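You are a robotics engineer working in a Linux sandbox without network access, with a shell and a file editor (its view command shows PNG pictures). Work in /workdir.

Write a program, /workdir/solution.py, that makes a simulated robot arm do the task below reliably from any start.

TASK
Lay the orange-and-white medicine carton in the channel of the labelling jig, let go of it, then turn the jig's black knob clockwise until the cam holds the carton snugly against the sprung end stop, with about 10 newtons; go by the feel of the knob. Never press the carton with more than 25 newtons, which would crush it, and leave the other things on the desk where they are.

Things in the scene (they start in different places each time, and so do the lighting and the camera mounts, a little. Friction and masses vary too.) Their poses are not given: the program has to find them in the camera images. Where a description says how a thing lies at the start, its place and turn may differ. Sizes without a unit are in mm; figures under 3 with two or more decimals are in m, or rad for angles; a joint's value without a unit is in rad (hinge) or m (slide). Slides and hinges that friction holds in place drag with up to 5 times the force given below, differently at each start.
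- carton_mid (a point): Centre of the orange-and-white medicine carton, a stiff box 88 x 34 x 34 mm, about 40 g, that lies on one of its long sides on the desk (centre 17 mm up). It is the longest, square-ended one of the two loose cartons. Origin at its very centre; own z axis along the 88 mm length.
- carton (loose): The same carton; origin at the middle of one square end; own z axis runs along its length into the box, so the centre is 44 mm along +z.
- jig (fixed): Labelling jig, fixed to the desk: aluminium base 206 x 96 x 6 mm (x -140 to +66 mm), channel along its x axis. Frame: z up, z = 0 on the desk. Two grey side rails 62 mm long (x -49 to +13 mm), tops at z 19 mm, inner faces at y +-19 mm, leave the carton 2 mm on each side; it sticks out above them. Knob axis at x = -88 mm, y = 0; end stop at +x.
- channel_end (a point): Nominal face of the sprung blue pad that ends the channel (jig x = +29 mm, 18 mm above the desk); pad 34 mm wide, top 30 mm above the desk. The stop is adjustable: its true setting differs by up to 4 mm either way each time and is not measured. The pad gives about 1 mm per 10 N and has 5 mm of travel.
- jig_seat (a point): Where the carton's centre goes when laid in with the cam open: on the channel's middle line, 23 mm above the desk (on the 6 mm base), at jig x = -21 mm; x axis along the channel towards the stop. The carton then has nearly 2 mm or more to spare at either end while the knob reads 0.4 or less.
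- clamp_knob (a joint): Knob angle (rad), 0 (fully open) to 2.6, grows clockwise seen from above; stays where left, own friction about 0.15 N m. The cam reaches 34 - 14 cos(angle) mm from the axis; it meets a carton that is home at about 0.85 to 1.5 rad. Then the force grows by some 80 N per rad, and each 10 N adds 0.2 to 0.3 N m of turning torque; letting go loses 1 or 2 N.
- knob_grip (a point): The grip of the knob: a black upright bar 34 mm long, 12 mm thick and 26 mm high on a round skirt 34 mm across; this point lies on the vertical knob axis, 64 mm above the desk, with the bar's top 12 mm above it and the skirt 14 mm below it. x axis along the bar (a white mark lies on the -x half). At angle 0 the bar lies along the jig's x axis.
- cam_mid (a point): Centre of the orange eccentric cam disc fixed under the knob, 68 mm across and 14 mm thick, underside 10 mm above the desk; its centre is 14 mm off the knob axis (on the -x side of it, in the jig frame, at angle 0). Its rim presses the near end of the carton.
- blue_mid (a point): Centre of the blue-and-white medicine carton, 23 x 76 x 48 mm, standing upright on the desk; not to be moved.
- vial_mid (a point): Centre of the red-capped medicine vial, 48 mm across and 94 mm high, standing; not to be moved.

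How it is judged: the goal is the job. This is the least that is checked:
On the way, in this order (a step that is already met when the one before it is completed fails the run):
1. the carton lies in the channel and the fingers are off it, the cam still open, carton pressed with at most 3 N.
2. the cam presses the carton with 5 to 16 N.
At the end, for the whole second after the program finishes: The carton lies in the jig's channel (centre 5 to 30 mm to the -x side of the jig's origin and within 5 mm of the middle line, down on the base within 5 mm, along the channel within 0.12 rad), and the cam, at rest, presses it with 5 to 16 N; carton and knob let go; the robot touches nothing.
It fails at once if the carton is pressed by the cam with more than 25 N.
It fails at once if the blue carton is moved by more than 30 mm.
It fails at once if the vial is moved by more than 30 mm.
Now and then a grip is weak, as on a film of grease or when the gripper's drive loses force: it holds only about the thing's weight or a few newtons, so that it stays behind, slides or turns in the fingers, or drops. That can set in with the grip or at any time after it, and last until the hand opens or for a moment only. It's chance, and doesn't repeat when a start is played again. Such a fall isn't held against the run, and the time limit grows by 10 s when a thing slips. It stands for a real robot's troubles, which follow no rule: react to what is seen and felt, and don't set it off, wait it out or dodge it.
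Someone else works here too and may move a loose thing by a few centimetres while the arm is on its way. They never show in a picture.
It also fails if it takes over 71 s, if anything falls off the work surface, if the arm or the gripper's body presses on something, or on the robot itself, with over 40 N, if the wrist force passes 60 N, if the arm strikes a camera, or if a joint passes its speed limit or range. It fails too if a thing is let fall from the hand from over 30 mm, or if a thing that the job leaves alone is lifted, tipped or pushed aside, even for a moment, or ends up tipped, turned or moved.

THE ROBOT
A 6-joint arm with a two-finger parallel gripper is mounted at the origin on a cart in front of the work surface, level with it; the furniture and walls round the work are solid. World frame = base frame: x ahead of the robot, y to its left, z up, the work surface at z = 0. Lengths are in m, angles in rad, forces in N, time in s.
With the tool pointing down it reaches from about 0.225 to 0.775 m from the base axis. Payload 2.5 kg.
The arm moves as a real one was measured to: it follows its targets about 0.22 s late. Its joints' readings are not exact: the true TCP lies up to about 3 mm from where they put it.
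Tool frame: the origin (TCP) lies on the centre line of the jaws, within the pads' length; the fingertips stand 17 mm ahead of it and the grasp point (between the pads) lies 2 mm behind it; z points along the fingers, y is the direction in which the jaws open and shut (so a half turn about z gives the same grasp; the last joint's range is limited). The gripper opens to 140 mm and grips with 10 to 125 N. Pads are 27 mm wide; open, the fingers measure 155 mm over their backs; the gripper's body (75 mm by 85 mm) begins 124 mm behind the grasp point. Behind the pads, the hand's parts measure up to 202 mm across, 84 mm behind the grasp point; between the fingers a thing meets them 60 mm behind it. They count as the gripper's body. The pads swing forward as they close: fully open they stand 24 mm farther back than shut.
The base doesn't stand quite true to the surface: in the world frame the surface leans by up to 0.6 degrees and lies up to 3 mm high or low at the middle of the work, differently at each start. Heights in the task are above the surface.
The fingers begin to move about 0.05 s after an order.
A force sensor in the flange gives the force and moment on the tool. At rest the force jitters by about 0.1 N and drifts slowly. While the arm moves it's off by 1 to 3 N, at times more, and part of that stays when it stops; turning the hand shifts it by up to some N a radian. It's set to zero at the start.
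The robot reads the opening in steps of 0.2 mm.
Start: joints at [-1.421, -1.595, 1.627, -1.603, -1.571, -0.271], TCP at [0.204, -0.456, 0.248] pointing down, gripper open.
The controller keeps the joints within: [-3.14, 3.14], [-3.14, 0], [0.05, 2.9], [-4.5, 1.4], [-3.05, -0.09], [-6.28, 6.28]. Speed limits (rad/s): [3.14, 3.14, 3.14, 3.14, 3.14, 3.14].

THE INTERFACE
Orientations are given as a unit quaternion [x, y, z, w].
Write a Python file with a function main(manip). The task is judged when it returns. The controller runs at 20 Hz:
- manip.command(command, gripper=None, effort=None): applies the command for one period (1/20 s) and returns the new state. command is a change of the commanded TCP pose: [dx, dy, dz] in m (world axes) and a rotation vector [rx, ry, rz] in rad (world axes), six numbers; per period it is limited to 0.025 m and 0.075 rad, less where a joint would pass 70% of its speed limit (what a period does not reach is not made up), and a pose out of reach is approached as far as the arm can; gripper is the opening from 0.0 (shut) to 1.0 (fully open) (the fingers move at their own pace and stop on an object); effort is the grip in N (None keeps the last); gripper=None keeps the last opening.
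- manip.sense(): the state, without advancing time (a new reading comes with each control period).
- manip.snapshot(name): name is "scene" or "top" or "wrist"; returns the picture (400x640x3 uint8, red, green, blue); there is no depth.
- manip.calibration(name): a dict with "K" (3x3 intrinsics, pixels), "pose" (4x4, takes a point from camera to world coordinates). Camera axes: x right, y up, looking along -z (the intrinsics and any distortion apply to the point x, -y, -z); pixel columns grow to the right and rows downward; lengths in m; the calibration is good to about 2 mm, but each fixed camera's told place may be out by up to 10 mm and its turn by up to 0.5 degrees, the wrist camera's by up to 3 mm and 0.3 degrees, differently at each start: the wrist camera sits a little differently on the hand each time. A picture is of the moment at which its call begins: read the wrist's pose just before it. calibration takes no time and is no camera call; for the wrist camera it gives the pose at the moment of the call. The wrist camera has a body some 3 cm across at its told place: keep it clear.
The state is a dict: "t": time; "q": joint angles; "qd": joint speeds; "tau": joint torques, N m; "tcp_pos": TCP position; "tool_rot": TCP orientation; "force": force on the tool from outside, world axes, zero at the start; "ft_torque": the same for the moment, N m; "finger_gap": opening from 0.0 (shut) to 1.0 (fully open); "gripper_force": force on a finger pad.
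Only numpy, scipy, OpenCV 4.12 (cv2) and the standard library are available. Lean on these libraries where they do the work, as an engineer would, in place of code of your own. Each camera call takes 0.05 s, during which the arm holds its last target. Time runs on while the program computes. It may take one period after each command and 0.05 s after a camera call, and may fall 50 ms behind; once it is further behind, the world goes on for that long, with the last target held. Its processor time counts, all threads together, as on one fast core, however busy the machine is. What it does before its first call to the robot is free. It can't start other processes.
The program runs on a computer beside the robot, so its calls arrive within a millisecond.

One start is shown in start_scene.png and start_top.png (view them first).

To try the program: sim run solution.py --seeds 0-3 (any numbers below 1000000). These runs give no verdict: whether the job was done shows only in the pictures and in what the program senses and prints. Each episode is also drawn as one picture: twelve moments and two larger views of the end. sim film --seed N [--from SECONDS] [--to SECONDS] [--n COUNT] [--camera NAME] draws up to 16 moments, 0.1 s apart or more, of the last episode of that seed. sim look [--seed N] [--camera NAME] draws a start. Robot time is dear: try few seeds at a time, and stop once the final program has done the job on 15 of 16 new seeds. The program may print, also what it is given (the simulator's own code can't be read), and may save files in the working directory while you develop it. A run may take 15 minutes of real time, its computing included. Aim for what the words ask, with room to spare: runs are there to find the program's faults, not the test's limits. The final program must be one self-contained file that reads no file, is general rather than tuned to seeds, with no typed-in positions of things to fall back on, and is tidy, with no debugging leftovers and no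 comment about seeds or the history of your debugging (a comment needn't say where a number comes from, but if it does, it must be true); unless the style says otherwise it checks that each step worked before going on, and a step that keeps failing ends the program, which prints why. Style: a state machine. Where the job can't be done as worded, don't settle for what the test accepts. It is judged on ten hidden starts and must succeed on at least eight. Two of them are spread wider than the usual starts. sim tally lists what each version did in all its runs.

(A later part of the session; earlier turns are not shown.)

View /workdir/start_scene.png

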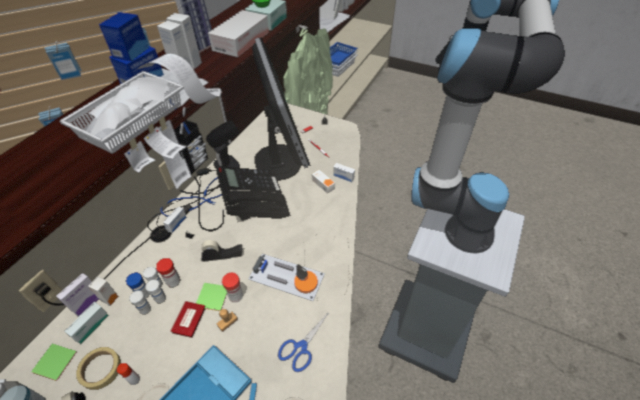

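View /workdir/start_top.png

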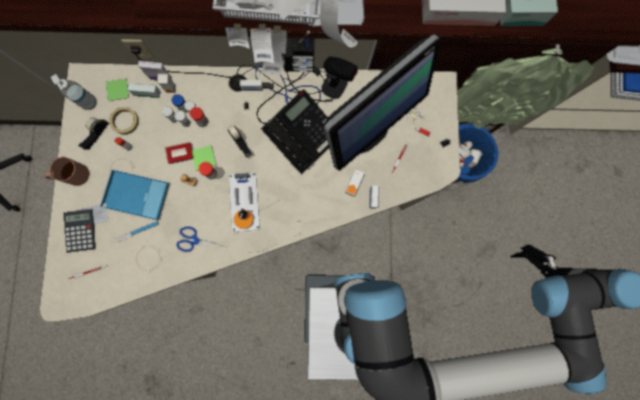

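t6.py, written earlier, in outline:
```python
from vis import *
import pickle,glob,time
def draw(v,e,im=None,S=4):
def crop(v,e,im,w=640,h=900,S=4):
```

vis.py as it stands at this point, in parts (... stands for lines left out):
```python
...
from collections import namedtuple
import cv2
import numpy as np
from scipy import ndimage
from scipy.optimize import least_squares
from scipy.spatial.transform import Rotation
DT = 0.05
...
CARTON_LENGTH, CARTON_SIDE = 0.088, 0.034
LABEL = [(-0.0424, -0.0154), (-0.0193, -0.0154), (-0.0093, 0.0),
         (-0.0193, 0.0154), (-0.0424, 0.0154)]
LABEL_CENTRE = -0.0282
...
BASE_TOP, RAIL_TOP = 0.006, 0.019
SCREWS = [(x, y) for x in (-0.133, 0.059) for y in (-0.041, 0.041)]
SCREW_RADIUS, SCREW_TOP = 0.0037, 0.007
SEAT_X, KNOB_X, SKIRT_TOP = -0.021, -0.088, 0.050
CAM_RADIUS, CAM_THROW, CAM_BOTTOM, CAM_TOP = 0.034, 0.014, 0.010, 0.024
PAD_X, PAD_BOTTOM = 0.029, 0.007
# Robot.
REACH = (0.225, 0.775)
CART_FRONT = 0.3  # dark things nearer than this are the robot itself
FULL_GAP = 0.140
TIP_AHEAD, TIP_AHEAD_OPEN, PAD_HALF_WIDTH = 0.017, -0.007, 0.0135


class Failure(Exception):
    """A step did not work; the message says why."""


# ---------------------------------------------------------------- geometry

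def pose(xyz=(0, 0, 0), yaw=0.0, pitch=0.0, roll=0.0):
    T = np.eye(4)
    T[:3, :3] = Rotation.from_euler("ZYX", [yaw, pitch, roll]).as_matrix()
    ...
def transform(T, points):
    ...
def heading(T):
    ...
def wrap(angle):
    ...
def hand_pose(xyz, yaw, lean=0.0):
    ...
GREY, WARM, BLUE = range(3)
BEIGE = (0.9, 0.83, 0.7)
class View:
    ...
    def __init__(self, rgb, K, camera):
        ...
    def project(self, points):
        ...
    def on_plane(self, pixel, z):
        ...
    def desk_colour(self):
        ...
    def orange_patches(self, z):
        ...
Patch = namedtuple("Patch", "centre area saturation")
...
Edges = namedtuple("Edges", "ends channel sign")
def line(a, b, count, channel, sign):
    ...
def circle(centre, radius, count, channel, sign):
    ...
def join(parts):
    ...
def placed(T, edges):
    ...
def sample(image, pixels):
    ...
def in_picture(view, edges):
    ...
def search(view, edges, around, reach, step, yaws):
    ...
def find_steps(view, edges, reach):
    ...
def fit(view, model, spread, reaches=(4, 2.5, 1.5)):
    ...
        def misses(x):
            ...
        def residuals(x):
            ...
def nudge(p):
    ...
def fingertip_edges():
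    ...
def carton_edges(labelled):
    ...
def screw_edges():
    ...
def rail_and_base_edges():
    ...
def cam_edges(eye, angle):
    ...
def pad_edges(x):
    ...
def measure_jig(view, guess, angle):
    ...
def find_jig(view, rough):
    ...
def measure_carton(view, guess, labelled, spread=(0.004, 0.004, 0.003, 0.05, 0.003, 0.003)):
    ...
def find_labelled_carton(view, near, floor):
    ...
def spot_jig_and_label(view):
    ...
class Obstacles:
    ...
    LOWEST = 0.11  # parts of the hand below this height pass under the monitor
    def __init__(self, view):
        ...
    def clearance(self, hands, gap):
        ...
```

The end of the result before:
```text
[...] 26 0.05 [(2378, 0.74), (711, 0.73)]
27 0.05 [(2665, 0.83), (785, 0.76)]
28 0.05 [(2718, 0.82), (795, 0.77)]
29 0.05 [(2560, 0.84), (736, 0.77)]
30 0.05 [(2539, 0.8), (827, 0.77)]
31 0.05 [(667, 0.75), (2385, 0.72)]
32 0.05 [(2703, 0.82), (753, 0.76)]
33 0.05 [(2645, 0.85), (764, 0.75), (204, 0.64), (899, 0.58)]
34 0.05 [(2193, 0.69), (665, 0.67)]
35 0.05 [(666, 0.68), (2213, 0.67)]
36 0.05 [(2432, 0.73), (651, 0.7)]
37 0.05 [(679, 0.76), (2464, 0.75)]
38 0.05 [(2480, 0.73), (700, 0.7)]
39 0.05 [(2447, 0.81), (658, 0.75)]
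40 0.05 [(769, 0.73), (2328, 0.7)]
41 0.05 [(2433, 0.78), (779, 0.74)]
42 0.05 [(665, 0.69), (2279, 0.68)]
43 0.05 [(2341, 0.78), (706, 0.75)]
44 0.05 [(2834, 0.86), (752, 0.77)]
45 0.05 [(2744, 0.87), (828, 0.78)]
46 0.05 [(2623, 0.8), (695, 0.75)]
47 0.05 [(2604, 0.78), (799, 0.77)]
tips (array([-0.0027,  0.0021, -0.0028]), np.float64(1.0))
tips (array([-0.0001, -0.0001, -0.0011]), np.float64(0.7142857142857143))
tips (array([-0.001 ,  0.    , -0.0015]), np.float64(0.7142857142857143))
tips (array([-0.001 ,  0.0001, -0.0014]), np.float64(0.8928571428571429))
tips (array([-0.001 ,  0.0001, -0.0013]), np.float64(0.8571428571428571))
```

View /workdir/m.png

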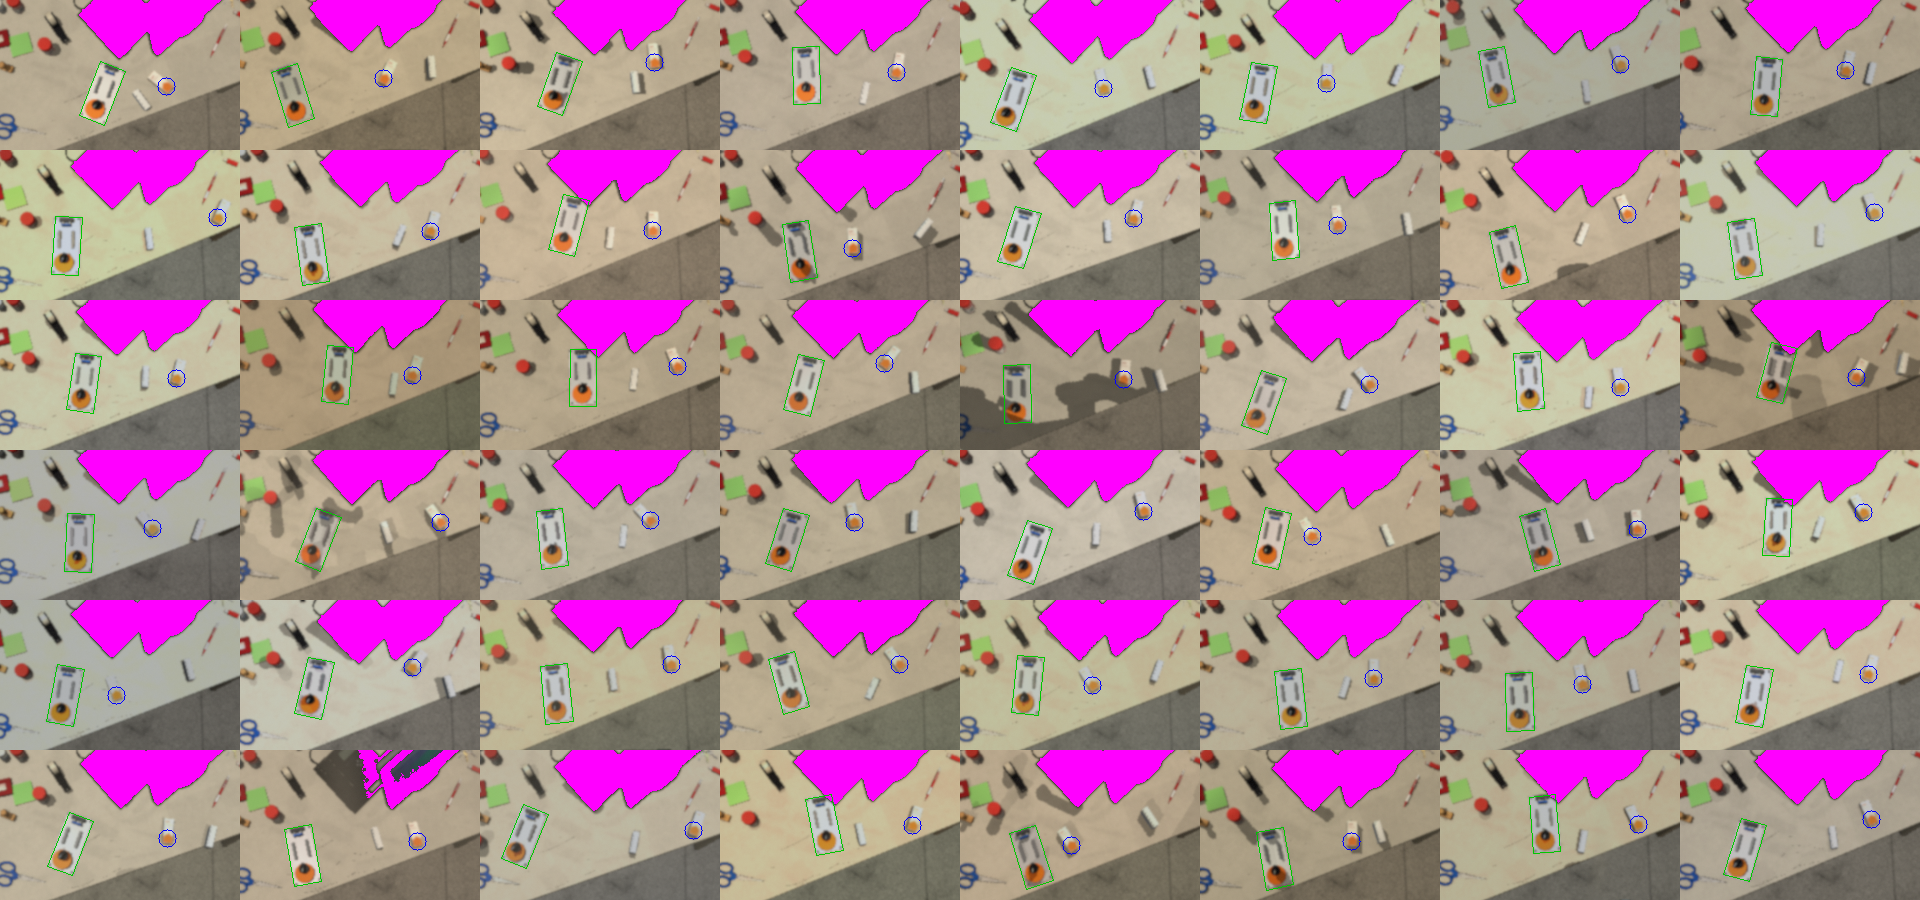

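```bash
cd /workdir; cat > job.py <<'E'


# --------------------------------------------------------------------- arm

def blend(start, goal, s, bulge=0.0):
    """The pose a share s of the way from start to goal, on a path bowed `bulge` towards the cart."""
    turn = Rotation.from_matrix(goal[:3, :3] @ start[:3, :3].T).as_rotvec()
    T = np.eye(4)
    T[:3, :3] = Rotation.from_rotvec(s * turn).as_matrix() @ start[:3, :3]
    T[:3, 3] = start[:3, 3] + s * (goal - start)[:3, 3] - [4 * s * (1 - s) * bulge, 0, 0]
    return T


def backed_off(hand, distance):
    return hand @ pose((0, 0, -distance))


def raised(T, height):
    return pose((0, 0, height)) @ T


class Arm:
    """Moves, grips, feels and looks."""

    def __init__(self, manip):
        self.manip = manip
        self.state = manip.sense()
        self.target = self.hand
        self.camera_shift = np.zeros(3)
        self.rests = []
        self.tare()

    @property
    def hand(self):
        T = pose(self.state["tcp_pos"])
        T[:3, :3] = Rotation.from_quat(self.state["tool_rot"]).as_matrix()
        return T

    @property
    def gap(self):
        return self.state["finger_gap"] * FULL_GAP

    @property
    def force(self):
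        return self.state["force"] - self.hand[:3, :3] @ self.tool_bias - self.world_bias

    @property
    def clockwise_torque(self):
        """The torque about the vertical that the hand exerts, clockwise seen from above."""
        return self.state["ft_torque"][2] - self.torque_bias

    def tare(self):
        """Zero the sensor, at rest and touching nothing; its offset partly turns with the hand."""
        rotation, force = self.hand[:3, :3], np.array(self.state["force"])
        self.rests.append((rotation, force))
        turns = np.vstack([r - rotation for r, _ in self.rests] + [0.2 * np.eye(3)])
        shifts = np.concatenate([f - force for _, f in self.rests] + [np.zeros(3)])
        self.tool_bias = np.linalg.lstsq(turns, shifts, rcond=None)[0]
        self.world_bias = force - rotation @ self.tool_bias
        self.torque_bias = self.state["ft_torque"][2]

    def step(self, target=None, gap=None, effort=None):
        target = self.target if target is None else target
        turn = Rotation.from_matrix(target[:3, :3] @ self.target[:3, :3].T).as_rotvec()
        self.state = self.manip.command(np.r_[(target - self.target)[:3, 3], turn],
                                        None if gap is None else gap / FULL_GAP, effort)
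        self.target = target

    def wait(self, seconds):
        for _ in range(round(seconds / DT)):
            self.step()

    def settle(self):
        self.wait(0.25)
        for _ in range(12):
            if np.abs(self.state["qd"]).max() < 0.004:
                break
            self.step()

    def halt(self):
        """Give up what the arm has not yet caught up with."""
        goal = self.hand
        for s in (1 / 3, 1 / 2, 1):
            self.step(blend(self.target, goal, s))
        self.settle()

    def move(self, goal, speed=0.25, bulge=0.0, gap=None, watch=None, settle=True):
        """A smooth move in free space; `watch` is called every period and may raise Failure."""
        start = self.target
        distance = np.linalg.norm((goal - start)[:3, 3]) + bulge
        angle = Rotation.from_matrix(goal[:3, :3] @ start[:3, :3].T).magnitude()
        duration = max(distance / speed, angle / 0.8, 2.2 * np.sqrt(distance), 1.1 * np.sqrt(angle), DT)
        try:
            for s in np.linspace(0, 1, int(np.ceil(duration / DT)) + 1)[1:]:
                self.step(blend(start, goal, s * s * (3 - 2 * s), bulge), gap)
                if len(self.rests) > 1 and np.linalg.norm(self.force) > BUMP_FORCE:
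                    raise Failure("the hand bumped into something")
                if watch:
                    watch()
        except Failure:
            self.halt()
            raise
        if settle:
            self.settle()
            if np.abs(self.hand - self.target).max() > 0.002:
                self.target = self.hand  # a speed limit cut some steps short
            self.tare()

    def feel_towards(self, goal, speed, limit):
        """Creep to the goal; returns True, having stopped, if a force over `limit` comes first."""
        start = self.target
        steps = max(1, int(np.ceil(np.linalg.norm((goal - start)[:3, 3]) / (speed * DT))))
        for i in range(1, steps + 7):
            self.step(blend(start, goal, min(i / steps, 1)))
            if np.linalg.norm(self.force) > limit:
                self.step(self.hand)
                self.settle()
                return True
        return False

    def jaws(self, gap, effort=None, each_period=None):
        """Order an opening and wait until the fingers have stopped."""
        self.step(gap=gap, effort=effort)
        gaps = []
        while len(gaps) < 60 and (len(gaps) < 5 or np.ptp(gaps[-3:]) > 0.0003):
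            self.step(each_period() if each_period else None)
            gaps.append(self.gap)

    def look(self, name="wrist"):
        self.state = self.manip.sense()
        calibration = self.manip.calibration(name)
        camera = np.array(calibration["pose"])
        if name == "wrist":
            camera[:3, 3] += self.hand[:3, :3] @ self.camera_shift
        return View(self.manip.snapshot(name), calibration["K"], camera)

    def calibrate_camera(self):
        """Correct the wrist camera's told place by where it sees the open fingertips."""
        view, hand, tips = self.look(), self.hand, fingertip_edges()
        shift, share = fit(view, lambda p: placed(hand @ pose(p), tips), [0.003] * 3, (7, 3, 1.5))
        if share > 0.6:
            self.camera_shift -= shift
        log("camera", shift, share)


# --------------------------------------------------------------------- job

def log(*words):
    print(*words)


def grasp_pose(carton, lean):
    """The hand on the upper half of a level carton, with the fingertips clear of the jig's rails."""
    lowest_corner = RAIL_TOP - BASE_TOP + 0.0035 - CARTON_SIDE / 2
    z = lowest_corner + TIP_AHEAD * np.cos(lean) + PAD_HALF_WIDTH * np.sin(lean)
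    level = pose(carton[:3, 3], heading(carton))
    return level @ hand_pose((-0.008 * np.sin(lean), 0, z), 0, lean)


def offset(frame, T):
    """Where T lies in `frame`: x, y, z and the turn about z."""
    relative = np.linalg.inv(frame) @ T
    return np.r_[relative[:3, 3], heading(relative)]


class Job:
    """Each state is a method that does a step, checks it and returns the next state."""

    def __init__(self, manip):
        self.arm = Arm(manip)

    def run(self):
        state = self.spot
        while state is not None:
            log(f"{self.arm.state['t']:.1f} {state.__name__}")
            try:
                state = state()
            except Failure as why:
                print("fail", why)
                return

    def travel(self, goal, gap=None, speed=0.25, watch=None):
        """Move to the goal on the straightest path that keeps clear of the tall equipment."""
        start, widest = self.arm.target, max(self.arm.gap, gap or 0)
        wanted = min(0.035, self.obstacles.clearance([start, goal], widest) - 0.002)
        for bulge in np.arange(0, 0.13, 0.02):
            path = [blend(start, goal, s, bulge) for s in np.linspace(0, 1, 25)]
            if self.obstacles.clearance(path, widest) >= wanted:
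                break
        log("  travel", bulge, wanted)
        self.arm.move(goal, speed, bulge, gap, watch)

    def spot(self):
        self.arm.calibrate_camera()
        top = self.arm.look("top")
        self.jig, self.near = spot_jig_and_label(top)
        self.obstacles = Obstacles(top)
        return self.survey_jig

    def survey_jig(self):
        rough = self.jig
        self.travel(rough @ hand_pose((-0.015, 0, 0.12), 0, LEAN), gap=LOOK_GAP)
        view = self.arm.look()
        self.jig, self.angle, share = find_jig(view, rough)
        (pad,), _ = fit(view, lambda q: placed(self.jig, pad_edges(PAD_X + q[0])), [0.01], (6, 2))
        log("  jig", self.jig[:3, 3], Rotation.from_matrix(self.jig[:3, :3]).as_euler("ZYX"), self.angle, share, "pad", pad, offset(rough, self.jig))
        if share < 0.55:
            raise Failure("the wrist camera does not see the jig")
        self.jig = self.jig @ pose((SEAT_X, 0, 0))
        self.jig = pose(self.jig[:3, 3], heading(self.jig)) @ pose((-SEAT_X, 0, 0))
        error = (self.jig - rough)[:3, 3] * [1, 1, 0]
        self.obstacles.view.camera[:3, 3] += error
        self.near = self.near + error
        return self.find_carton

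    def find_carton(self):
        self.travel(hand_pose((self.near[0] - 0.045, self.near[1], 0.11), 0, LEAN), gap=LOOK_GAP)
        self.carton, share = find_labelled_carton(self.arm.look(), self.near, self.jig[2, 3])
        if share < 0.5:
            raise Failure("the wrist camera does not see the carton")
        log("  carton", self.carton[:3, 3], heading(self.carton), share)
        return self.grasp

    def grasp(self):
        arm = self.arm
        hand = grasp_pose(self.carton, LEAN)
        room = self.obstacles.clearance([backed_off(hand, d) for d in (0, 0.03, 0.06, 0.09)], GRASP_GAP)
        log("  room", room)
        if room < 0.01:
            raise Failure("no room")
        self.travel(backed_off(hand, 0.05), gap=GRASP_GAP)
        self.carton, share = find_labelled_carton(arm.look(), self.near, self.jig[2, 3])
        log("  carton", self.carton[:3, 3], heading(self.carton), share)
        hand = grasp_pose(self.carton, LEAN)
        arm.move(backed_off(hand, 0.026))
        self.carton, share = measure_carton(arm.look(), self.carton, True)
        log("  carton", self.carton[:3, 3], heading(self.carton), share)
        hand = grasp_pose(self.carton, LEAN)
        if arm.feel_towards(hand, 0.04, 7):
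            raise Failure("blocked")
        arm.jaws(0, CARTON_GRIP)
        self.carton, share = measure_carton(arm.look(), self.carton, True)
        log("  carton", self.carton[:3, 3], heading(self.carton), share, arm.gap, arm.state["gripper_force"], arm.force)
        self.held = np.linalg.inv(arm.hand) @ self.carton
        self.ideal = arm.hand @ np.linalg.inv(grasp_pose(pose(), LEAN))
        log("  held", offset(self.ideal, self.carton))
        return self.carry

    def carry(self):
        arm = self.arm
        seat = self.jig @ pose((SEAT_X, 0, BASE_TOP + CARTON_SIDE / 2))
        arm.move(backed_off(raised(arm.target, 0.045), 0.04))
        self.travel(raised(grasp_pose(seat, LEAN), 0.078))
        arm.move(raised(grasp_pose(seat, LEAN), 0.032))
        ideal = arm.hand @ np.linalg.inv(grasp_pose(pose(), LEAN))
        view = arm.look()
        carton, share = measure_carton(view, arm.hand @ self.held, True)
        off = offset(ideal, carton)
        log("  held", off, share, arm.gap)
        J, a, sh = measure_jig(view, self.jig, self.angle)
        log("  jig again", offset(self.jig, J), a, sh)
        goal = grasp_pose(seat @ pose((-off[0], 0, -off[2])), LEAN)
        arm.move(raised(goal, 0.028))
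        hit = arm.feel_towards(raised(goal, 0.004), 0.02, 5)
        hit2 = arm.feel_towards(raised(goal, -0.004), 0.006, 3)
        log("  landed", hit, hit2, arm.hand[2, 3] - goal[2, 3], arm.force)
        arm.jaws(GRASP_GAP)
        arm.move(raised(arm.target, 0.05), settle=False)
        return self.check_seat

    def check_seat(self):
        arm = self.arm
        seat = self.jig @ pose((SEAT_X, 0, BASE_TOP + CARTON_SIDE / 2))
        arm.move(self.jig @ hand_pose((-0.045, 0, 0.115), 0), gap=LOOK_GAP)
        view = arm.look()
        J, self.angle, sh = measure_jig(view, self.jig, self.angle)
        log("  jig again", offset(self.jig, J), self.angle, sh)
        self.jig = J
        carton, share = measure_carton(view, seat, True)
        log("  seated", offset(J, carton), share)
        return self.grip_knob

    def yielding(self):
        """The target, shifted sideways to ease the force on the knob's shaft."""
        force = self.arm.force * [1, 1, 0]
        excess = force * max(0, 1 - 1.0 / (np.linalg.norm(force) + 1e-9))
        return pose(np.clip(excess * 0.0002, -0.003, 0.003) * DT) @ self.arm.target

    def grip_knob(self):
        arm = self.arm
        axis = transform(self.jig, (KNOB_X, 0, SKIRT_TOP + 0.005 + TIP_AHEAD))
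        hand = hand_pose(axis, heading(self.jig) - self.angle)
        arm.move(raised(hand, 0.028), gap=0.03)
        arm.jaws(0.03)
        if arm.feel_towards(hand, 0.04, 7):
            raise Failure("blocked")
        arm.settle(); arm.tare()
        arm.jaws(0, 15, self.yielding)
        log("  knob", arm.gap, arm.force, (arm.target - hand)[:3, 3])
        arm.jaws(0, KNOB_GRIP, self.yielding)
        log("  knob", arm.gap, arm.force, (arm.target - hand)[:3, 3], arm.state["gripper_force"], arm.clockwise_torque)
        self.h0 = hand
        return self.turn

    def turn(self):
        arm = self.arm
        drag = []
        while True:
            angle = wrap(heading(self.jig) + np.pi - heading(arm.hand))
            if 0.55 < angle < 0.75:
                drag.append(arm.clockwise_torque)
            if angle > 1.8 or (angle > 0.75 and arm.clockwise_torque - np.median(drag) > 0.25):
                break
            arm.step(self.yielding() @ pose(yaw=(0.35 if angle < 0.4 else 0.12) * DT))
        arm.settle()
        log("  turned", angle, np.median(drag), arm.clockwise_torque, arm.force, (arm.target - self.h0)[:3, 3])
        arm.jaws(0.04)
        arm.move(raised(arm.target, 0.04), gap=LOOK_GAP)
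        view = arm.look()
        J, a, sh = measure_jig(view, self.jig, angle)
        carton, share = measure_carton(view, self.jig @ pose((SEAT_X + .005, 0, .023)), True)
        log("  end", offset(self.jig, J), a, sh, offset(J, carton), share)


def main(manip):
    Job(manip).run()
E
python3 - <<'E'
s=open('vis.py').read()
s=s.replace("\n\nclass Failure","""
LEAN = 0.4
LOOK_GAP, GRASP_GAP = 0.1, 0.054
CARTON_GRIP, KNOB_GRIP = 16.0, 70.0
BUMP_FORCE = 20.0


class Failure""")
open('vis.py','w').write(s)
E
cat > rec.py <<'E'


import pickle as _p, time as _t
np.set_printoptions(precision=4, suppress=True, linewidth=200)
_main = main
class _Rec:
    def __init__(s, m): s.m, s.log, s.pics = m, [], []
    def command(s, c, g=None, e=None):
        r = s.m.command(c, g, e); s.log.append(dict(r, cmd=np.array(c))); return r
    def sense(s): return s.m.sense()
    def calibration(s, n): return s.m.calibration(n)
    def snapshot(s, n):
        st, c = s.m.sense(), s.m.calibration(n); im = s.m.snapshot(n); s.pics.append((n, im, c, st)); return im
def main(m):
    r = _Rec(m)
    try: _main(r)
    finally:
        f = 'd/r_%d.pk' % (_t.time() * 1000); _p.dump((r.log, r.pics), open(f, 'wb')); print(f)
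E
cat vis.py job.py rec.py > dev.py; sim run dev.py --seeds 0-1
```

```text
seed 0: ran (36.0 s, 0.15 s of it while the program computed)
  peaks (forces smoothed over 0.04 s; joint_speed as a share of its limit): {'wrist_N': 26.81, 'joint_speed': 0.69}
  printed:
    0.0 spot
    camera [-0.0027  0.0021 -0.0027] 1.0
    0.1 survey_jig
      travel 0.0 0.035
      jig [ 0.4671  0.2414 -0.0003] [-0.3296  0.005  -0.0001] 0.33108414767111605 0.8303571428571429 pad 0.005469319299926456 [-0.0015  0.0001 -0.0003  0.0336]
    3.8 find_carton
      travel 0.0 0.035
      carton [0.4681 0.0519 0.0167] 0.9183207504683586 0.9605263157894737
    5.7 grasp
      room 0.07032248796190824
      travel 0.0 0.035
      carton [0.4682 0.0539 0.0157] 0.9044756707251584 0.9605263157894737
      carton [0.4685 0.054  0.0155] 0.9026193395403744 0.9605263157894737
      carton [0.4683 0.0533 0.0167] 0.9095542363482026 0.881578947368421 0.03317 16.709809005260468 [-2.4378 -1.3876  5.7721]
      held [-0.0008 -0.0001  0.0009  0.0072]
    10.1 carry
      travel 0.0 0.035
      held [-0.0013 -0.      0.0016  0.0069] 0.8421052631578947 0.03317
      jig again [ 0.0008 -0.0008 -0.003  -0.0006] 0.38329226561836804 0.6160714285714286
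      landed False True 0.0018458566551631805 [-3.6794 -0.1659  4.7335]
    18.8 check_seat
      jig again [-0.0011  0.0004 -0.0008  0.0015] 0.3001234283827791 0.9285714285714286
      seated [-0.0211 -0.0012  0.0246 -0.0033] 0.8026315789473685
    20.2 grip_knob
      knob 0.011315 [-0.7917 -0.6928  7.8729] [0.     0.0001 0.    ]
      knob 0.00899 [-2.6659 -1.6186 12.8829] [-0.0001 -0.      0.    ] 78.49117162346374 -0.21548600530479936
    23.7 turn
      turned 1.4685835150692332 0.2209890449846213 0.4759201534745783 [-2.4026 -0.3272  9.33  ] [-0.0012 -0.0012  0.    ]
      end [-0.001   0.0001 -0.0002  0.0028] 1.4899594331117807 0.9285714285714286 [-0.0171 -0.0024  0.0211  0.013 ] 0.5526315789473685
    d/r_1799217858773.pk
seed 1: ran (33.46 s, 0.11 s of it while the program computed)
  peaks (forces smoothed over 0.04 s; joint_speed as a share of its limit): {'wrist_N': 16.04, 'joint_speed': 0.66}
  printed:
    0.0 spot
    camera [-0.0021 -0.0007 -0.002 ] 1.0
    0.1 survey_jig
      travel 0.0 0.035
      jig [ 0.4433  0.4188 -0.0036] [ 0.3238  0.0028 -0.0038] 0.2918752395974012 0.7946428571428571 pad 7.523229970211753e-05 [ 0.0073 -0.0115 -0.0036  0.0438]
    4.4 find_carton
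      travel 0.0 0.035
      carton [0.4771 0.0709 0.0135] -0.45205351884701694 1.0
    6.6 grasp
      room 0.06621289720714815
      travel 0.0 0.035
      carton [0.4762 0.0698 0.0132] -0.4422075720911006 0.9605263157894737
      carton [0.4763 0.0698 0.0134] -0.4442163546374228 0.9473684210526315
      carton [0.4759 0.0697 0.0141] -0.44167105494635606 0.8026315789473685 0.03317 16.661525666713715 [-1.9524  0.7282  4.6119]
      held [-0.0004 -0.0003  0.0004  0.0025]
    10.5 carry
      travel 0.0 0.035
      held [-0.0006 -0.0005  0.0006 -0.0001] 0.8289473684210527 0.03317
      jig again [ 0.      0.0009 -0.0001  0.0007] 0.2716202887271249 0.6071428571428571
      landed False True 0.0012083146457709873 [0.1449 0.512  2.7544]
    18.9 check_seat
      jig again [-0.0017  0.0009 -0.      0.0007] 0.2917346420846374 0.9464285714285714
      seated [-0.021  -0.0011  0.023   0.0042] 0.9605263157894737
    20.3 grip_knob
      knob 0.01147 [ 0.8438 -0.7662  6.0865] [ 0. -0.  0.]
      knob 0.00899 [-0.2845 -1.7143  9.6234] [-0.     -0.0001  0.    ] 76.38550619711168 0.027508573768341135
    23.8 turn
      turned 1.1537101006093877 0.2644075769765393 0.6085608479065489 [-0.9237 -0.9417  7.9164] [-0.0001 -0.0013  0.    ]
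      end [-0.0002 -0.0002  0.      0.0038] 1.1659398946911503 0.7857142857142857 [-0.0151 -0.0018  0.0262  0.0067] 0.7763157894736842
    d/r_1799217857248.pk
seed 0 drawn, picture: /workdir/pics/film_5_0.png
seed 1 drawn, picture: /workdir/pics/film_5_1.png
2 run
```

View /workdir/pics/film_5_0.png

```bash
cd /workdir; python3 -c "import matplotlib" ; cat > pl.py <<'E'
import sys,pickle,numpy as np,cv2
from scipy.spatial.transform import Rotation as R
def panel(t,ys,name,w=950,h=230):
    im=np.full((h,w,3),255,np.uint8);ys=np.array(ys).reshape(len(t),-1);lo,hi=ys.min(),ys.max()+1e-9
    X=lambda x:50+(x-t[0])/(t[-1]-t[0])*(w-55);Y=lambda y:h-15-(y-lo)/(hi-lo)*(h-25)
    for x in np.arange(np.ceil(t[0]),t[-1],2):cv2.line(im,(int(X(x)),0),(int(X(x)),h),(225,)*3);cv2.putText(im,'%d'%x,(int(X(x)),h-2),0,.35,0)
    for y in np.linspace(lo,hi,6):cv2.line(im,(50,int(Y(y))),(w,int(Y(y))),(225,)*3);cv2.putText(im,'%.3g'%y,(0,int(Y(y))),0,.38,0)
    for y,c in zip(ys.T,[(0,0,255),(0,160,0),(255,0,0)]):cv2.polylines(im,[np.c_[X(t),Y(y)].astype(int)],False,c)
    cv2.putText(im,name,(60,15),0,.5,0);return im
cols=[]
for f in sys.argv[2:]:
    L,P=pickle.load(open(f,'rb'));L=[l for l in L if l['t']>float(sys.argv[1])];t=np.array([l['t'] for l in L]);g=lambda k:np.array([l[k] for l in L])
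    F=g('force');x=R.from_quat(g('tool_rot')).apply([1,0,0])
    cols.append(np.vstack([panel(t,F-F[0],'F'),panel(t,g('ft_torque')[:,2],'Mz'),panel(t,-np.unwrap(np.arctan2(x[:,1],x[:,0])),'yaw'),panel(t,g('tcp_pos')[:,2],'z'),panel(t,np.c_[g('finger_gap')*140,g('gripper_force')],'gap,grip')]))
cv2.imwrite('m.png',np.hstack(cols))
E
python3 pl.py 6 d/r_1799217858773.pk d/r_1799217857248.pk
python3 -c "
import cv2,numpy as np,pickle
I=[]
for f in ('d/r_1799217858773.pk','d/r_1799217857248.pk'):
  L,P=pickle.load(open(f,'rb'));I.append([cv2.resize(p[1][60:360,170:450,::-1],None,fx=1.35,fy=1.35,interpolation=2) for p in P[5:10]])
cv2.imwrite('m2.png',np.vstack([np.hstack(i) for i in I]))"
```

View /workdir/m.png

View /workdir/m2.png

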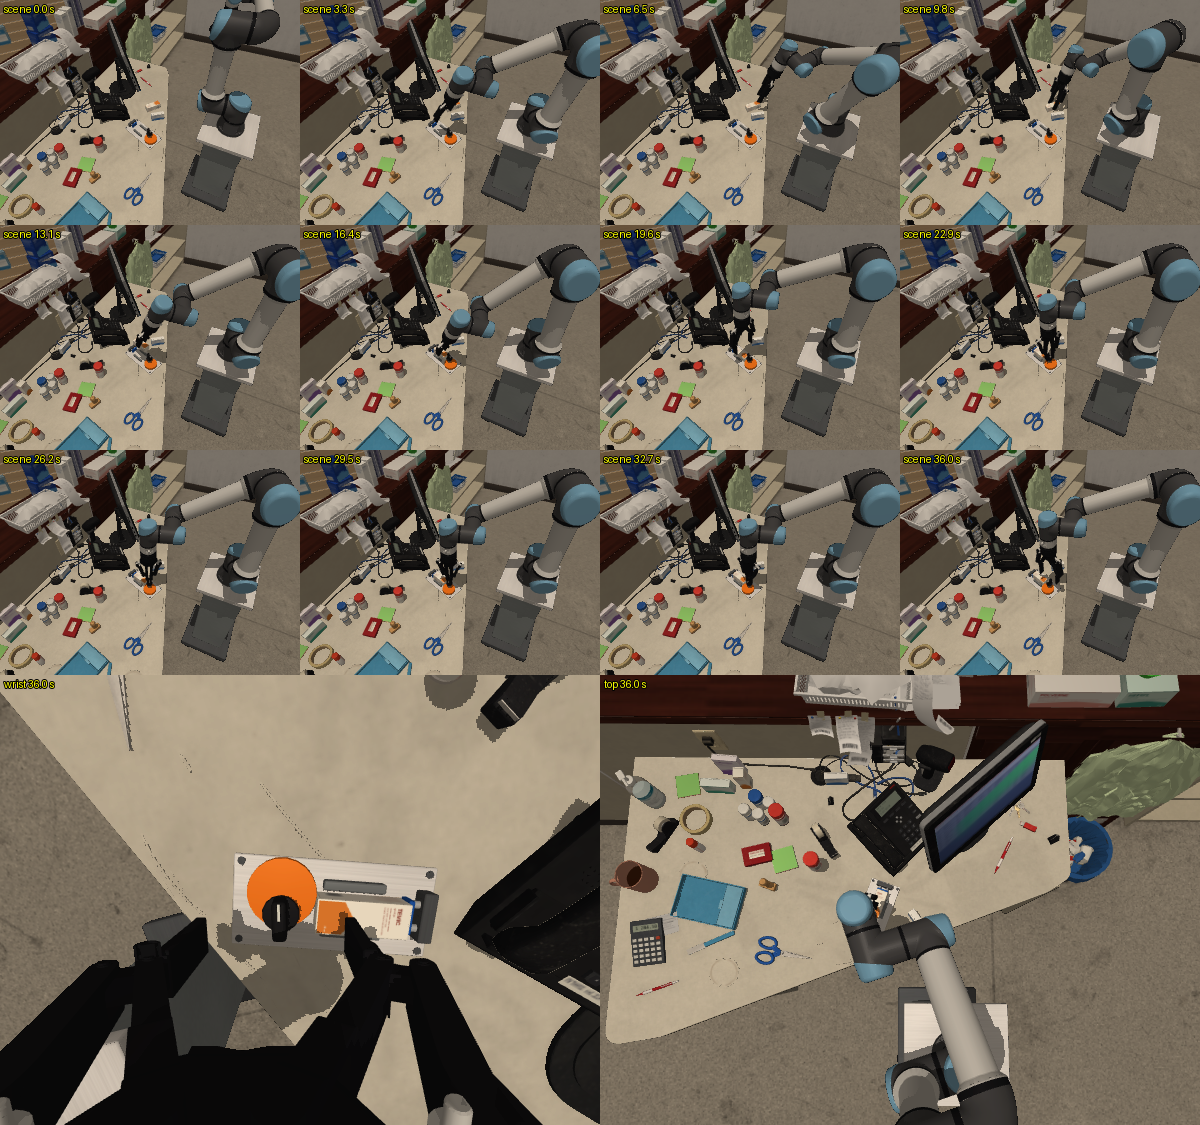

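```text
Traceback (most recent call last):
  File "<string>", line 1, in <module>
    import matplotlib
ModuleNotFoundError: No module named 'matplotlib'
```

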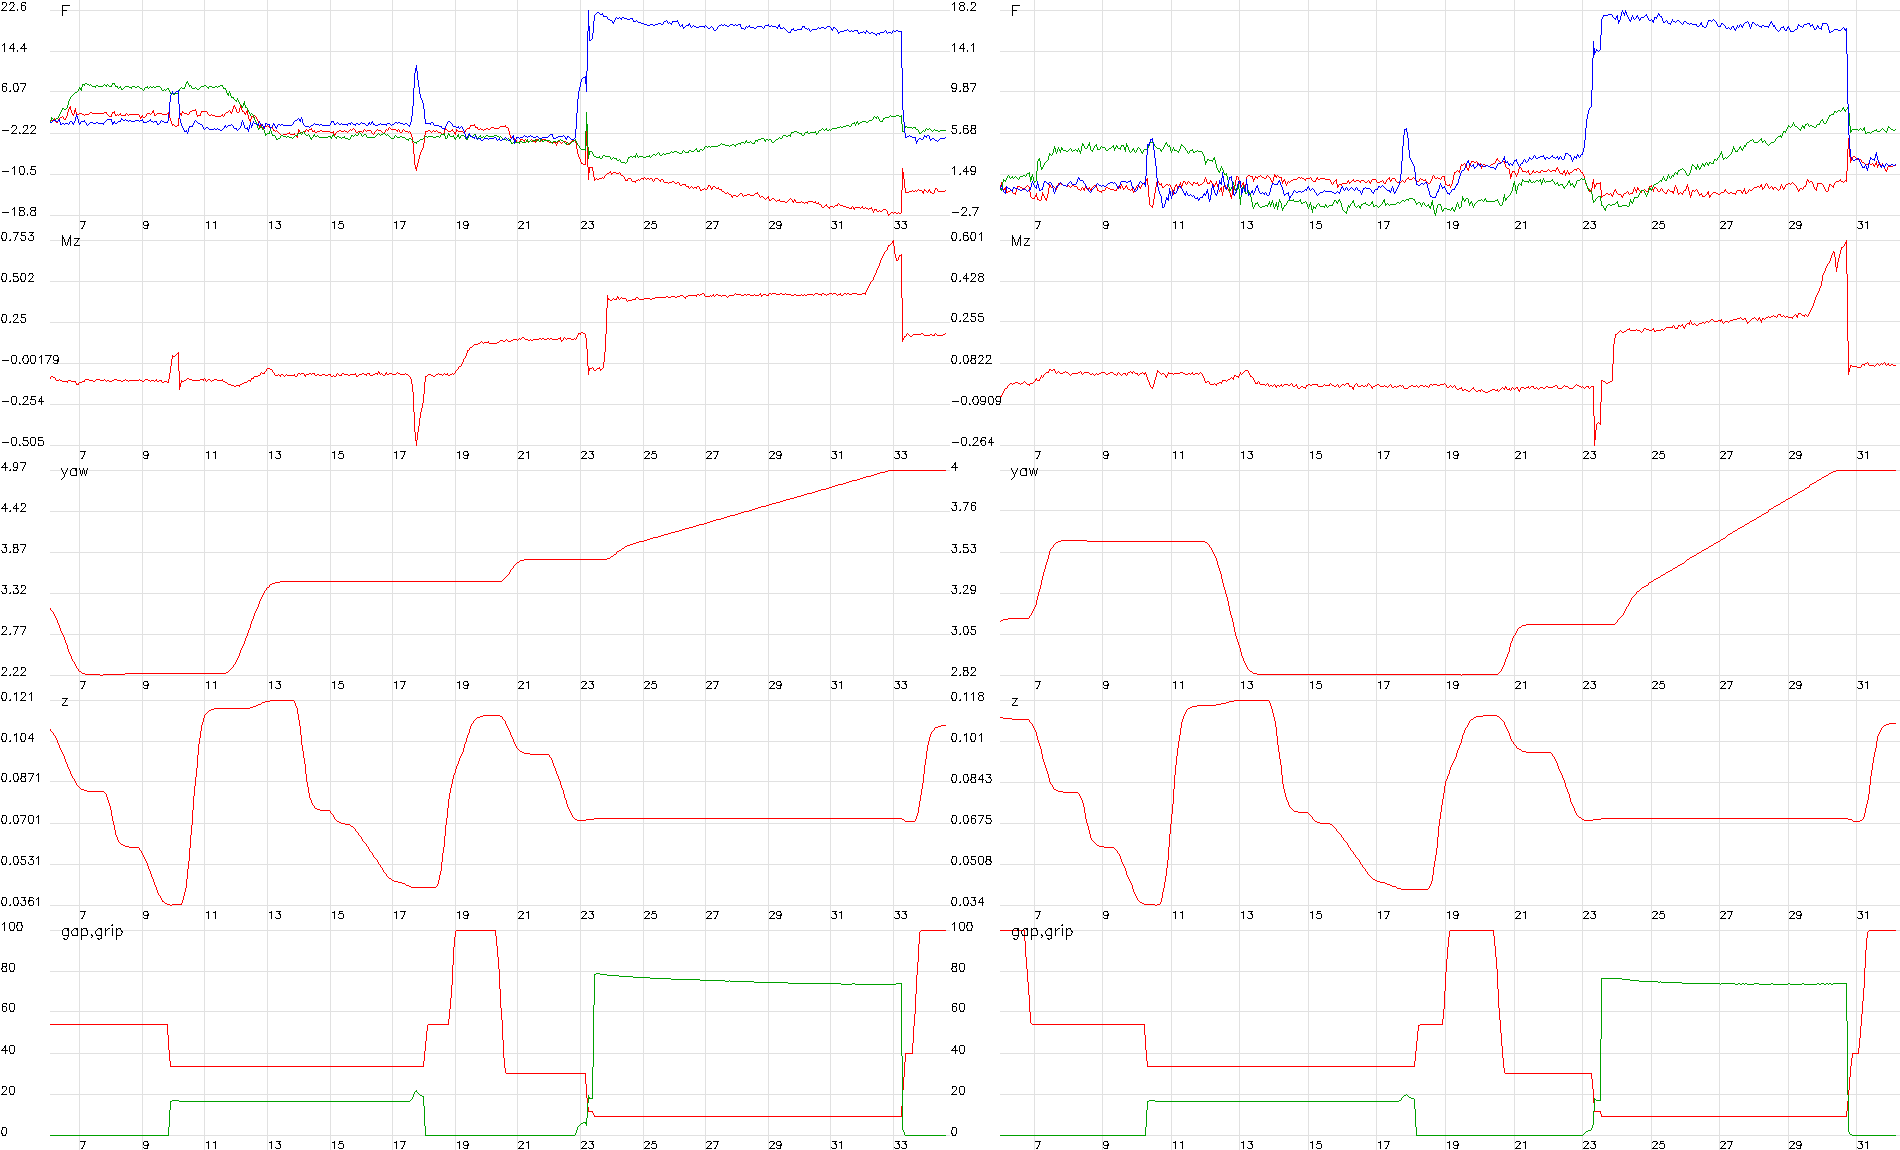

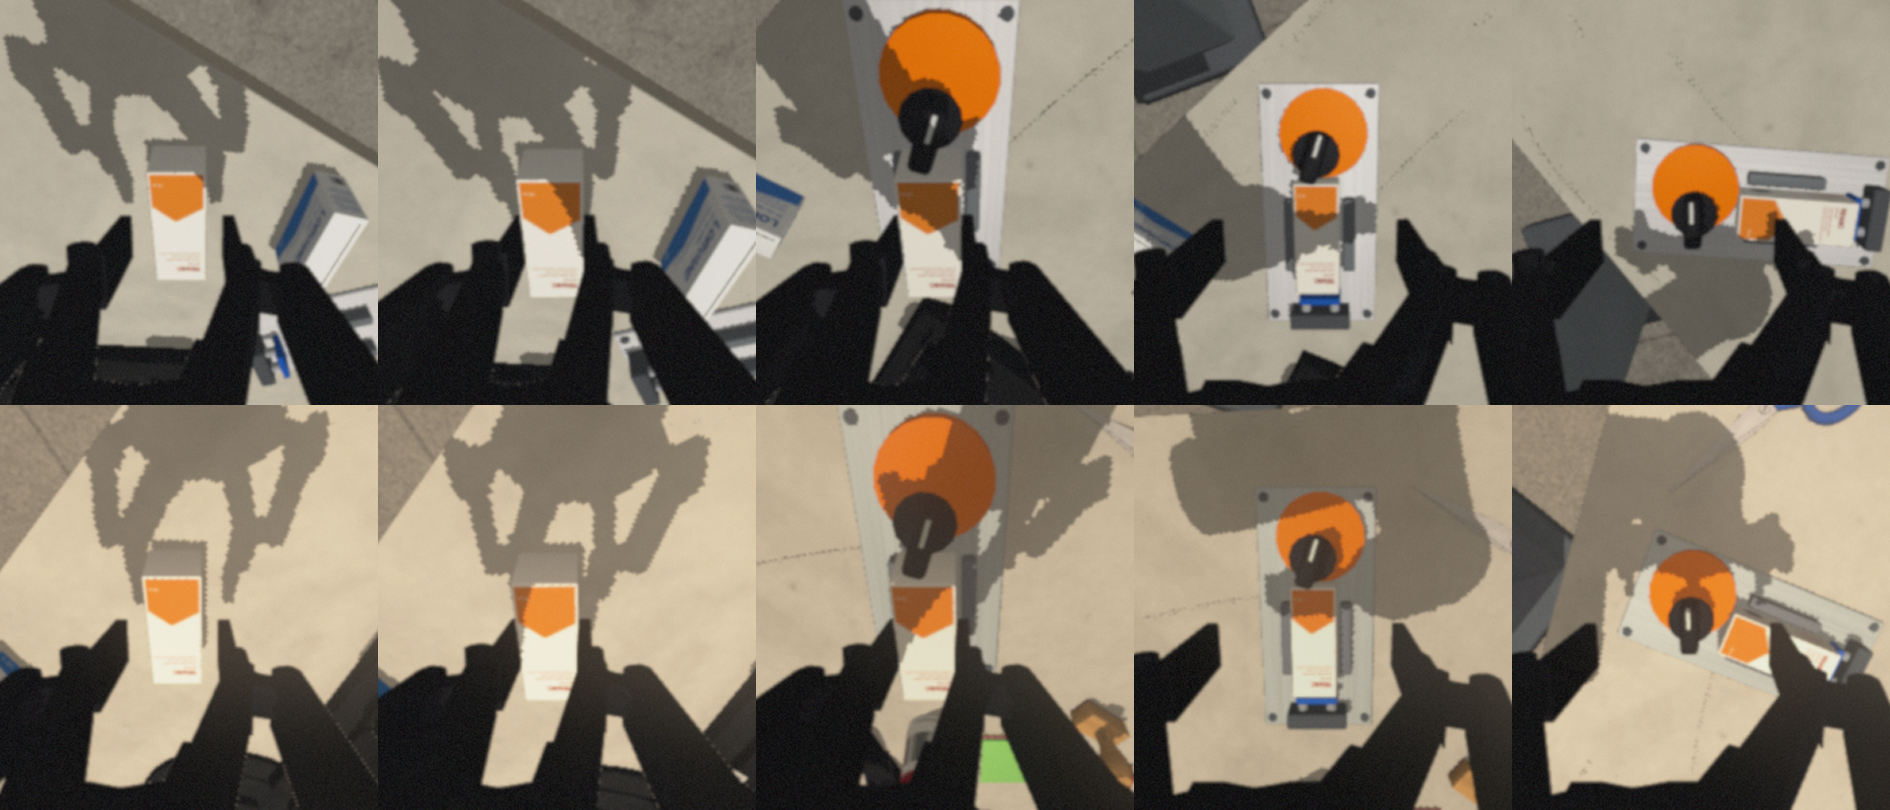

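```bash
cd /workdir; for s in $(seq 0 39); do f=$(sim look --seed $s --camera wrist | awk '{print $2}'); mv $f L/wr_$s.png; done; cat > t9.py <<'E'
from vis import *
from t6 import *
o=pickle.load(open(glob.glob('d/p0*')[0],'rb'))
def tool(s):
    T=np.eye(4);T[:3,:3]=Rotation.from_quat(s['tool_rot']).as_matrix();T[:3,3]=s['tcp_pos'];return T
T=tool(o['s']);A=[]
for s in range(40):
    v=View(cv2.imread(f'L/wr_{s}.png')[:,:,::-1],o['wrist'][1]['K'],o['wrist'][1]['pose'])
    p,sh=fit(v,lambda p:placed(T@pose(p),fingertip_edges()),[.003]*3,(7,3,1.5));A.append(np.r_[p*1000,sh])
A=np.array(A);print(A.T.round(1),A.mean(0),A.std(0))
for f in ('d/r_1799217858773.pk','d/r_1799217857248.pk'):
    L,P=pickle.load(open(f,'rb'))
    k=np.argmax([l['ft_torque'][2] for l in L])
    print(np.array([[l['q'][5],l['ft_torque'][2],l['cmd'][5]] for l in L[k-28:k+8]]).T.round(3))
    k=[i for i,l in enumerate(L) if l['t']>22.4][0]
    print(np.array([[l['tcp_pos'][2]*1000,l['force'][2],l['finger_gap']*140] for l in L[k:k+24]]).T.round(1))
E
python3 t9.py
```

```text
[[-2.7 -2.1 -3.1 -1.1 -0.6  1.3 -1.5 -1.3 -1.5 -0.5 -2.6 -3.4 -0.2 -1.1 -2.  -0.8 -2.5  0.7 -2.5 -0.7 -1.1  0.3 -1.8 -1.7  1.4 -2.2 -3.  -0.3  0.5 -2.5 -1.8  0.5 -0.6  1.7 -2.9 -2.  -0.4 -1.2 -2.1
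   0.1]
 [ 2.1 -0.7  2.2  1.5  1.5  2.3  2.4  0.8  0.7  2.8 -0.4  2.7  1.1  3.3  2.  -1.3  1.2  1.2  1.9  0.1  1.5  1.9  2.   1.9 -0.8 -0.6  0.7  3.6  0.4  1.8  1.3  4.   1.   1.5  0.7  2.   2.6  1.   2.
   2.8]
 [-2.7 -2.  -1.4 -3.2  0.8 -0.9 -4.1 -2.6 -2.4 -2.1 -0.6 -0.5 -3.8 -2.9 -2.1 -3.5 -3.  -3.7 -3.8 -1.6 -2.8 -2.7 -0.8 -4.1 -1.3 -2.  -2.7 -0.7 -0.8 -3.5 -0.6 -2.2 -3.4 -1.6 -2.   0.  -0.3 -0.1 -2.4
  -2.1]
 [ 1.   1.   1.   1.   0.9  1.   0.9  1.   1.   1.   1.   1.   1.   1.   1.   1.   1.   1.   0.9  0.9  1.   1.   1.   1.   1.   1.   1.   1.   1.   1.   0.9  1.   1.   1.   1.   0.9  1.   1.   1.
   1. ]] [-1.1861  1.468  -2.0634  0.9804] [1.3018 1.189  1.2476 0.0479]
[[ 5.131  5.137  5.143  5.149  5.155  5.161  5.167  5.173  5.179  5.185  5.191  5.197  5.203  5.209  5.215  5.221  5.227  5.233  5.239  5.245  5.251  5.257  5.263  5.269  5.274  5.279  5.282  5.284
   5.286  5.287  5.287  5.288  5.288  5.288  5.289  5.289]
 [ 0.421  0.42   0.422  0.427  0.425  0.42   0.419  0.416  0.424  0.424  0.42   0.444  0.464  0.479  0.5    0.513  0.535  0.552  0.576  0.598  0.626  0.644  0.659  0.685  0.695  0.721  0.724  0.732
   0.753  0.684  0.626  0.633  0.658  0.666  0.13   0.16 ]
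 [-0.006 -0.006 -0.006 -0.006 -0.006 -0.006 -0.006 -0.006 -0.006 -0.006 -0.006 -0.006 -0.006 -0.006 -0.006 -0.006 -0.006 -0.006 -0.006 -0.006 -0.006 -0.006 -0.006  0.     0.     0.     0.     0.
   0.     0.     0.     0.     0.     0.     0.     0.   ]]
[[83.2 81.2 79.2 77.3 75.4 73.9 72.8 72.1 71.6 71.4 71.3 71.3 71.3 71.2 71.2 71.6 71.7 71.7 71.7 71.7 71.9 71.9 71.9 71.9]
 [ 0.4  0.2 -0.4  0.3 -0.  -0.5 -0.4 -0.1  0.1  6.5  8.9 10.5 11.8 12.2 12.4  9.3 25.8 19.7 19.8 20.  24.7 25.1 25.2 25.1]
 [30.1 30.1 30.1 30.1 30.1 30.1 30.1 30.1 30.1 30.1 29.9 29.9 29.9 29.9 29.9 20.3 11.5 11.3 11.3 11.3  9.   9.   9.   9. ]]
[[ 4.442  4.448  4.454  4.46   4.466  4.472  4.478  4.484  4.49   4.496  4.502  4.508  4.514  4.52   4.526  4.532  4.538  4.544  4.55   4.555  4.559  4.563  4.565  4.566  4.567  4.568  4.569  4.569
   4.569  4.569  4.57   4.57   4.57   4.57   4.57   4.57 ]
 [ 0.292  0.291  0.284  0.279  0.287  0.28   0.292  0.298  0.316  0.341  0.366  0.373  0.391  0.409  0.445  0.463  0.487  0.501  0.505  0.53   0.552  0.548  0.47   0.52   0.547  0.571  0.572  0.584
   0.601  0.032  0.071  0.067  0.066  0.065  0.063  0.065]
 [-0.006 -0.006 -0.006 -0.006 -0.006 -0.006 -0.006 -0.006 -0.006 -0.006 -0.006 -0.006 -0.006 -0.006 -0.006 -0.006 -0.006 -0.006  0.     0.     0.     0.     0.     0.     0.     0.     0.     0.
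   0.     0.     0.     0.     0.     0.     0.     0.   ]]
[[86.7 84.8 82.9 80.9 78.9 76.9 74.9 73.  71.5 70.5 69.7 69.2 68.9 68.7 68.6 68.6 68.6 68.6 68.9 69.1 69.1 69.1 69.1 69.3]
 [ 0.3  0.3  0.8  0.9  0.7  0.7  0.1  0.5  0.3  0.7  0.5  0.8  0.8  1.6  4.2  5.1  5.5  5.7 12.3 11.  11.4 11.3 11.5 14.4]
 [30.1 30.1 30.1 30.1 30.1 30.1 30.1 30.1 30.1 30.1 30.1 30.1 30.1 30.1 30.1 30.1 30.1 30.1 20.3 11.5 11.5 11.5 11.5  9. ]]
```

```bash
cd /workdir; cat > x1.py <<'E'

def probe(self):
    arm=self.arm
    for lean,gap in((0,.040),(.4,.040)):
        h=self.jig@hand_pose((-.015,0,.019+.017*np.cos(lean)+.0135*np.sin(lean)),0,lean)
        arm.move(raised(h,.07),gap=gap);arm.move(raised(h,.009))
        hit=arm.feel_towards(raised(h,-.006),.004,2.5);print('rail',lean,hit,arm.hand[2,3]-h[2,3],arm.force)
        arm.move(raised(h,.07))
    h=self.jig@hand_pose((-.088,0,.076+.017),0);arm.move(raised(h,.02),gap=0);arm.move(raised(h,.008))
    hit=arm.feel_towards(raised(h,-.006),.004,2.5);print('bar top',hit,arm.hand[2,3]-h[2,3],arm.force)
    arm.move(raised(h,.02))
Job.find_carton=probe
E
cat vis.py job.py x1.py rec.py > dev.py; sim run dev.py --seeds 0-1
```

```text
seed 0: ran (20.91 s, 0.11 s of it while the program computed)
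  peaks (forces smoothed over 0.04 s; joint_speed as a share of its limit): {'wrist_N': 8.75, 'joint_speed': 0.69}
  printed:
    0.0 spot
    camera [-0.0027  0.0021 -0.0027] 1.0
    0.1 survey_jig
      travel 0.0 0.035
      jig [ 0.4671  0.2414 -0.0003] [-0.3296  0.005  -0.0001] 0.33108414767111605 0.8303571428571429 pad 0.005469319299926456 [-0.0015  0.0001 -0.0003  0.0336]
    3.8 probe
    rail 0 True 0.0039025010265068202 [-1.1753 -0.3167  2.8998]
    rail 0.4 True 0.003420125987040591 [-3.1512 -0.5383  3.6438]
    bar top True 0.005005470862878919 [-1.4229 -0.4915  3.4404]
    d/r_1799218004118.pk
seed 1: ran (21.3 s, 0.1 s of it while the program computed)
  peaks (forces smoothed over 0.04 s; joint_speed as a share of its limit): {'wrist_N': 7.88, 'joint_speed': 0.66}
  printed:
    0.0 spot
    camera [-0.0021 -0.0007 -0.002 ] 1.0
    0.1 survey_jig
      travel 0.0 0.035
      jig [ 0.4433  0.4188 -0.0036] [ 0.3238  0.0028 -0.0038] 0.2918752395974012 0.7946428571428571 pad 7.523229970211753e-05 [ 0.0073 -0.0115 -0.0036  0.0438]
    4.4 probe
    rail 0 True 0.004147215248046059 [-1.4277 -0.634   2.6773]
    rail 0.4 True 0.0036786560211335903 [-1.7049 -1.2004  2.0118]
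    bar top True 0.005699044343248569 [-0.4615 -1.5238  1.6471]
    d/r_1799218004237.pk
seed 0 drawn, picture: /workdir/pics/film_7_0.png
seed 1 drawn, picture: /workdir/pics/film_7_1.png
2 run
```

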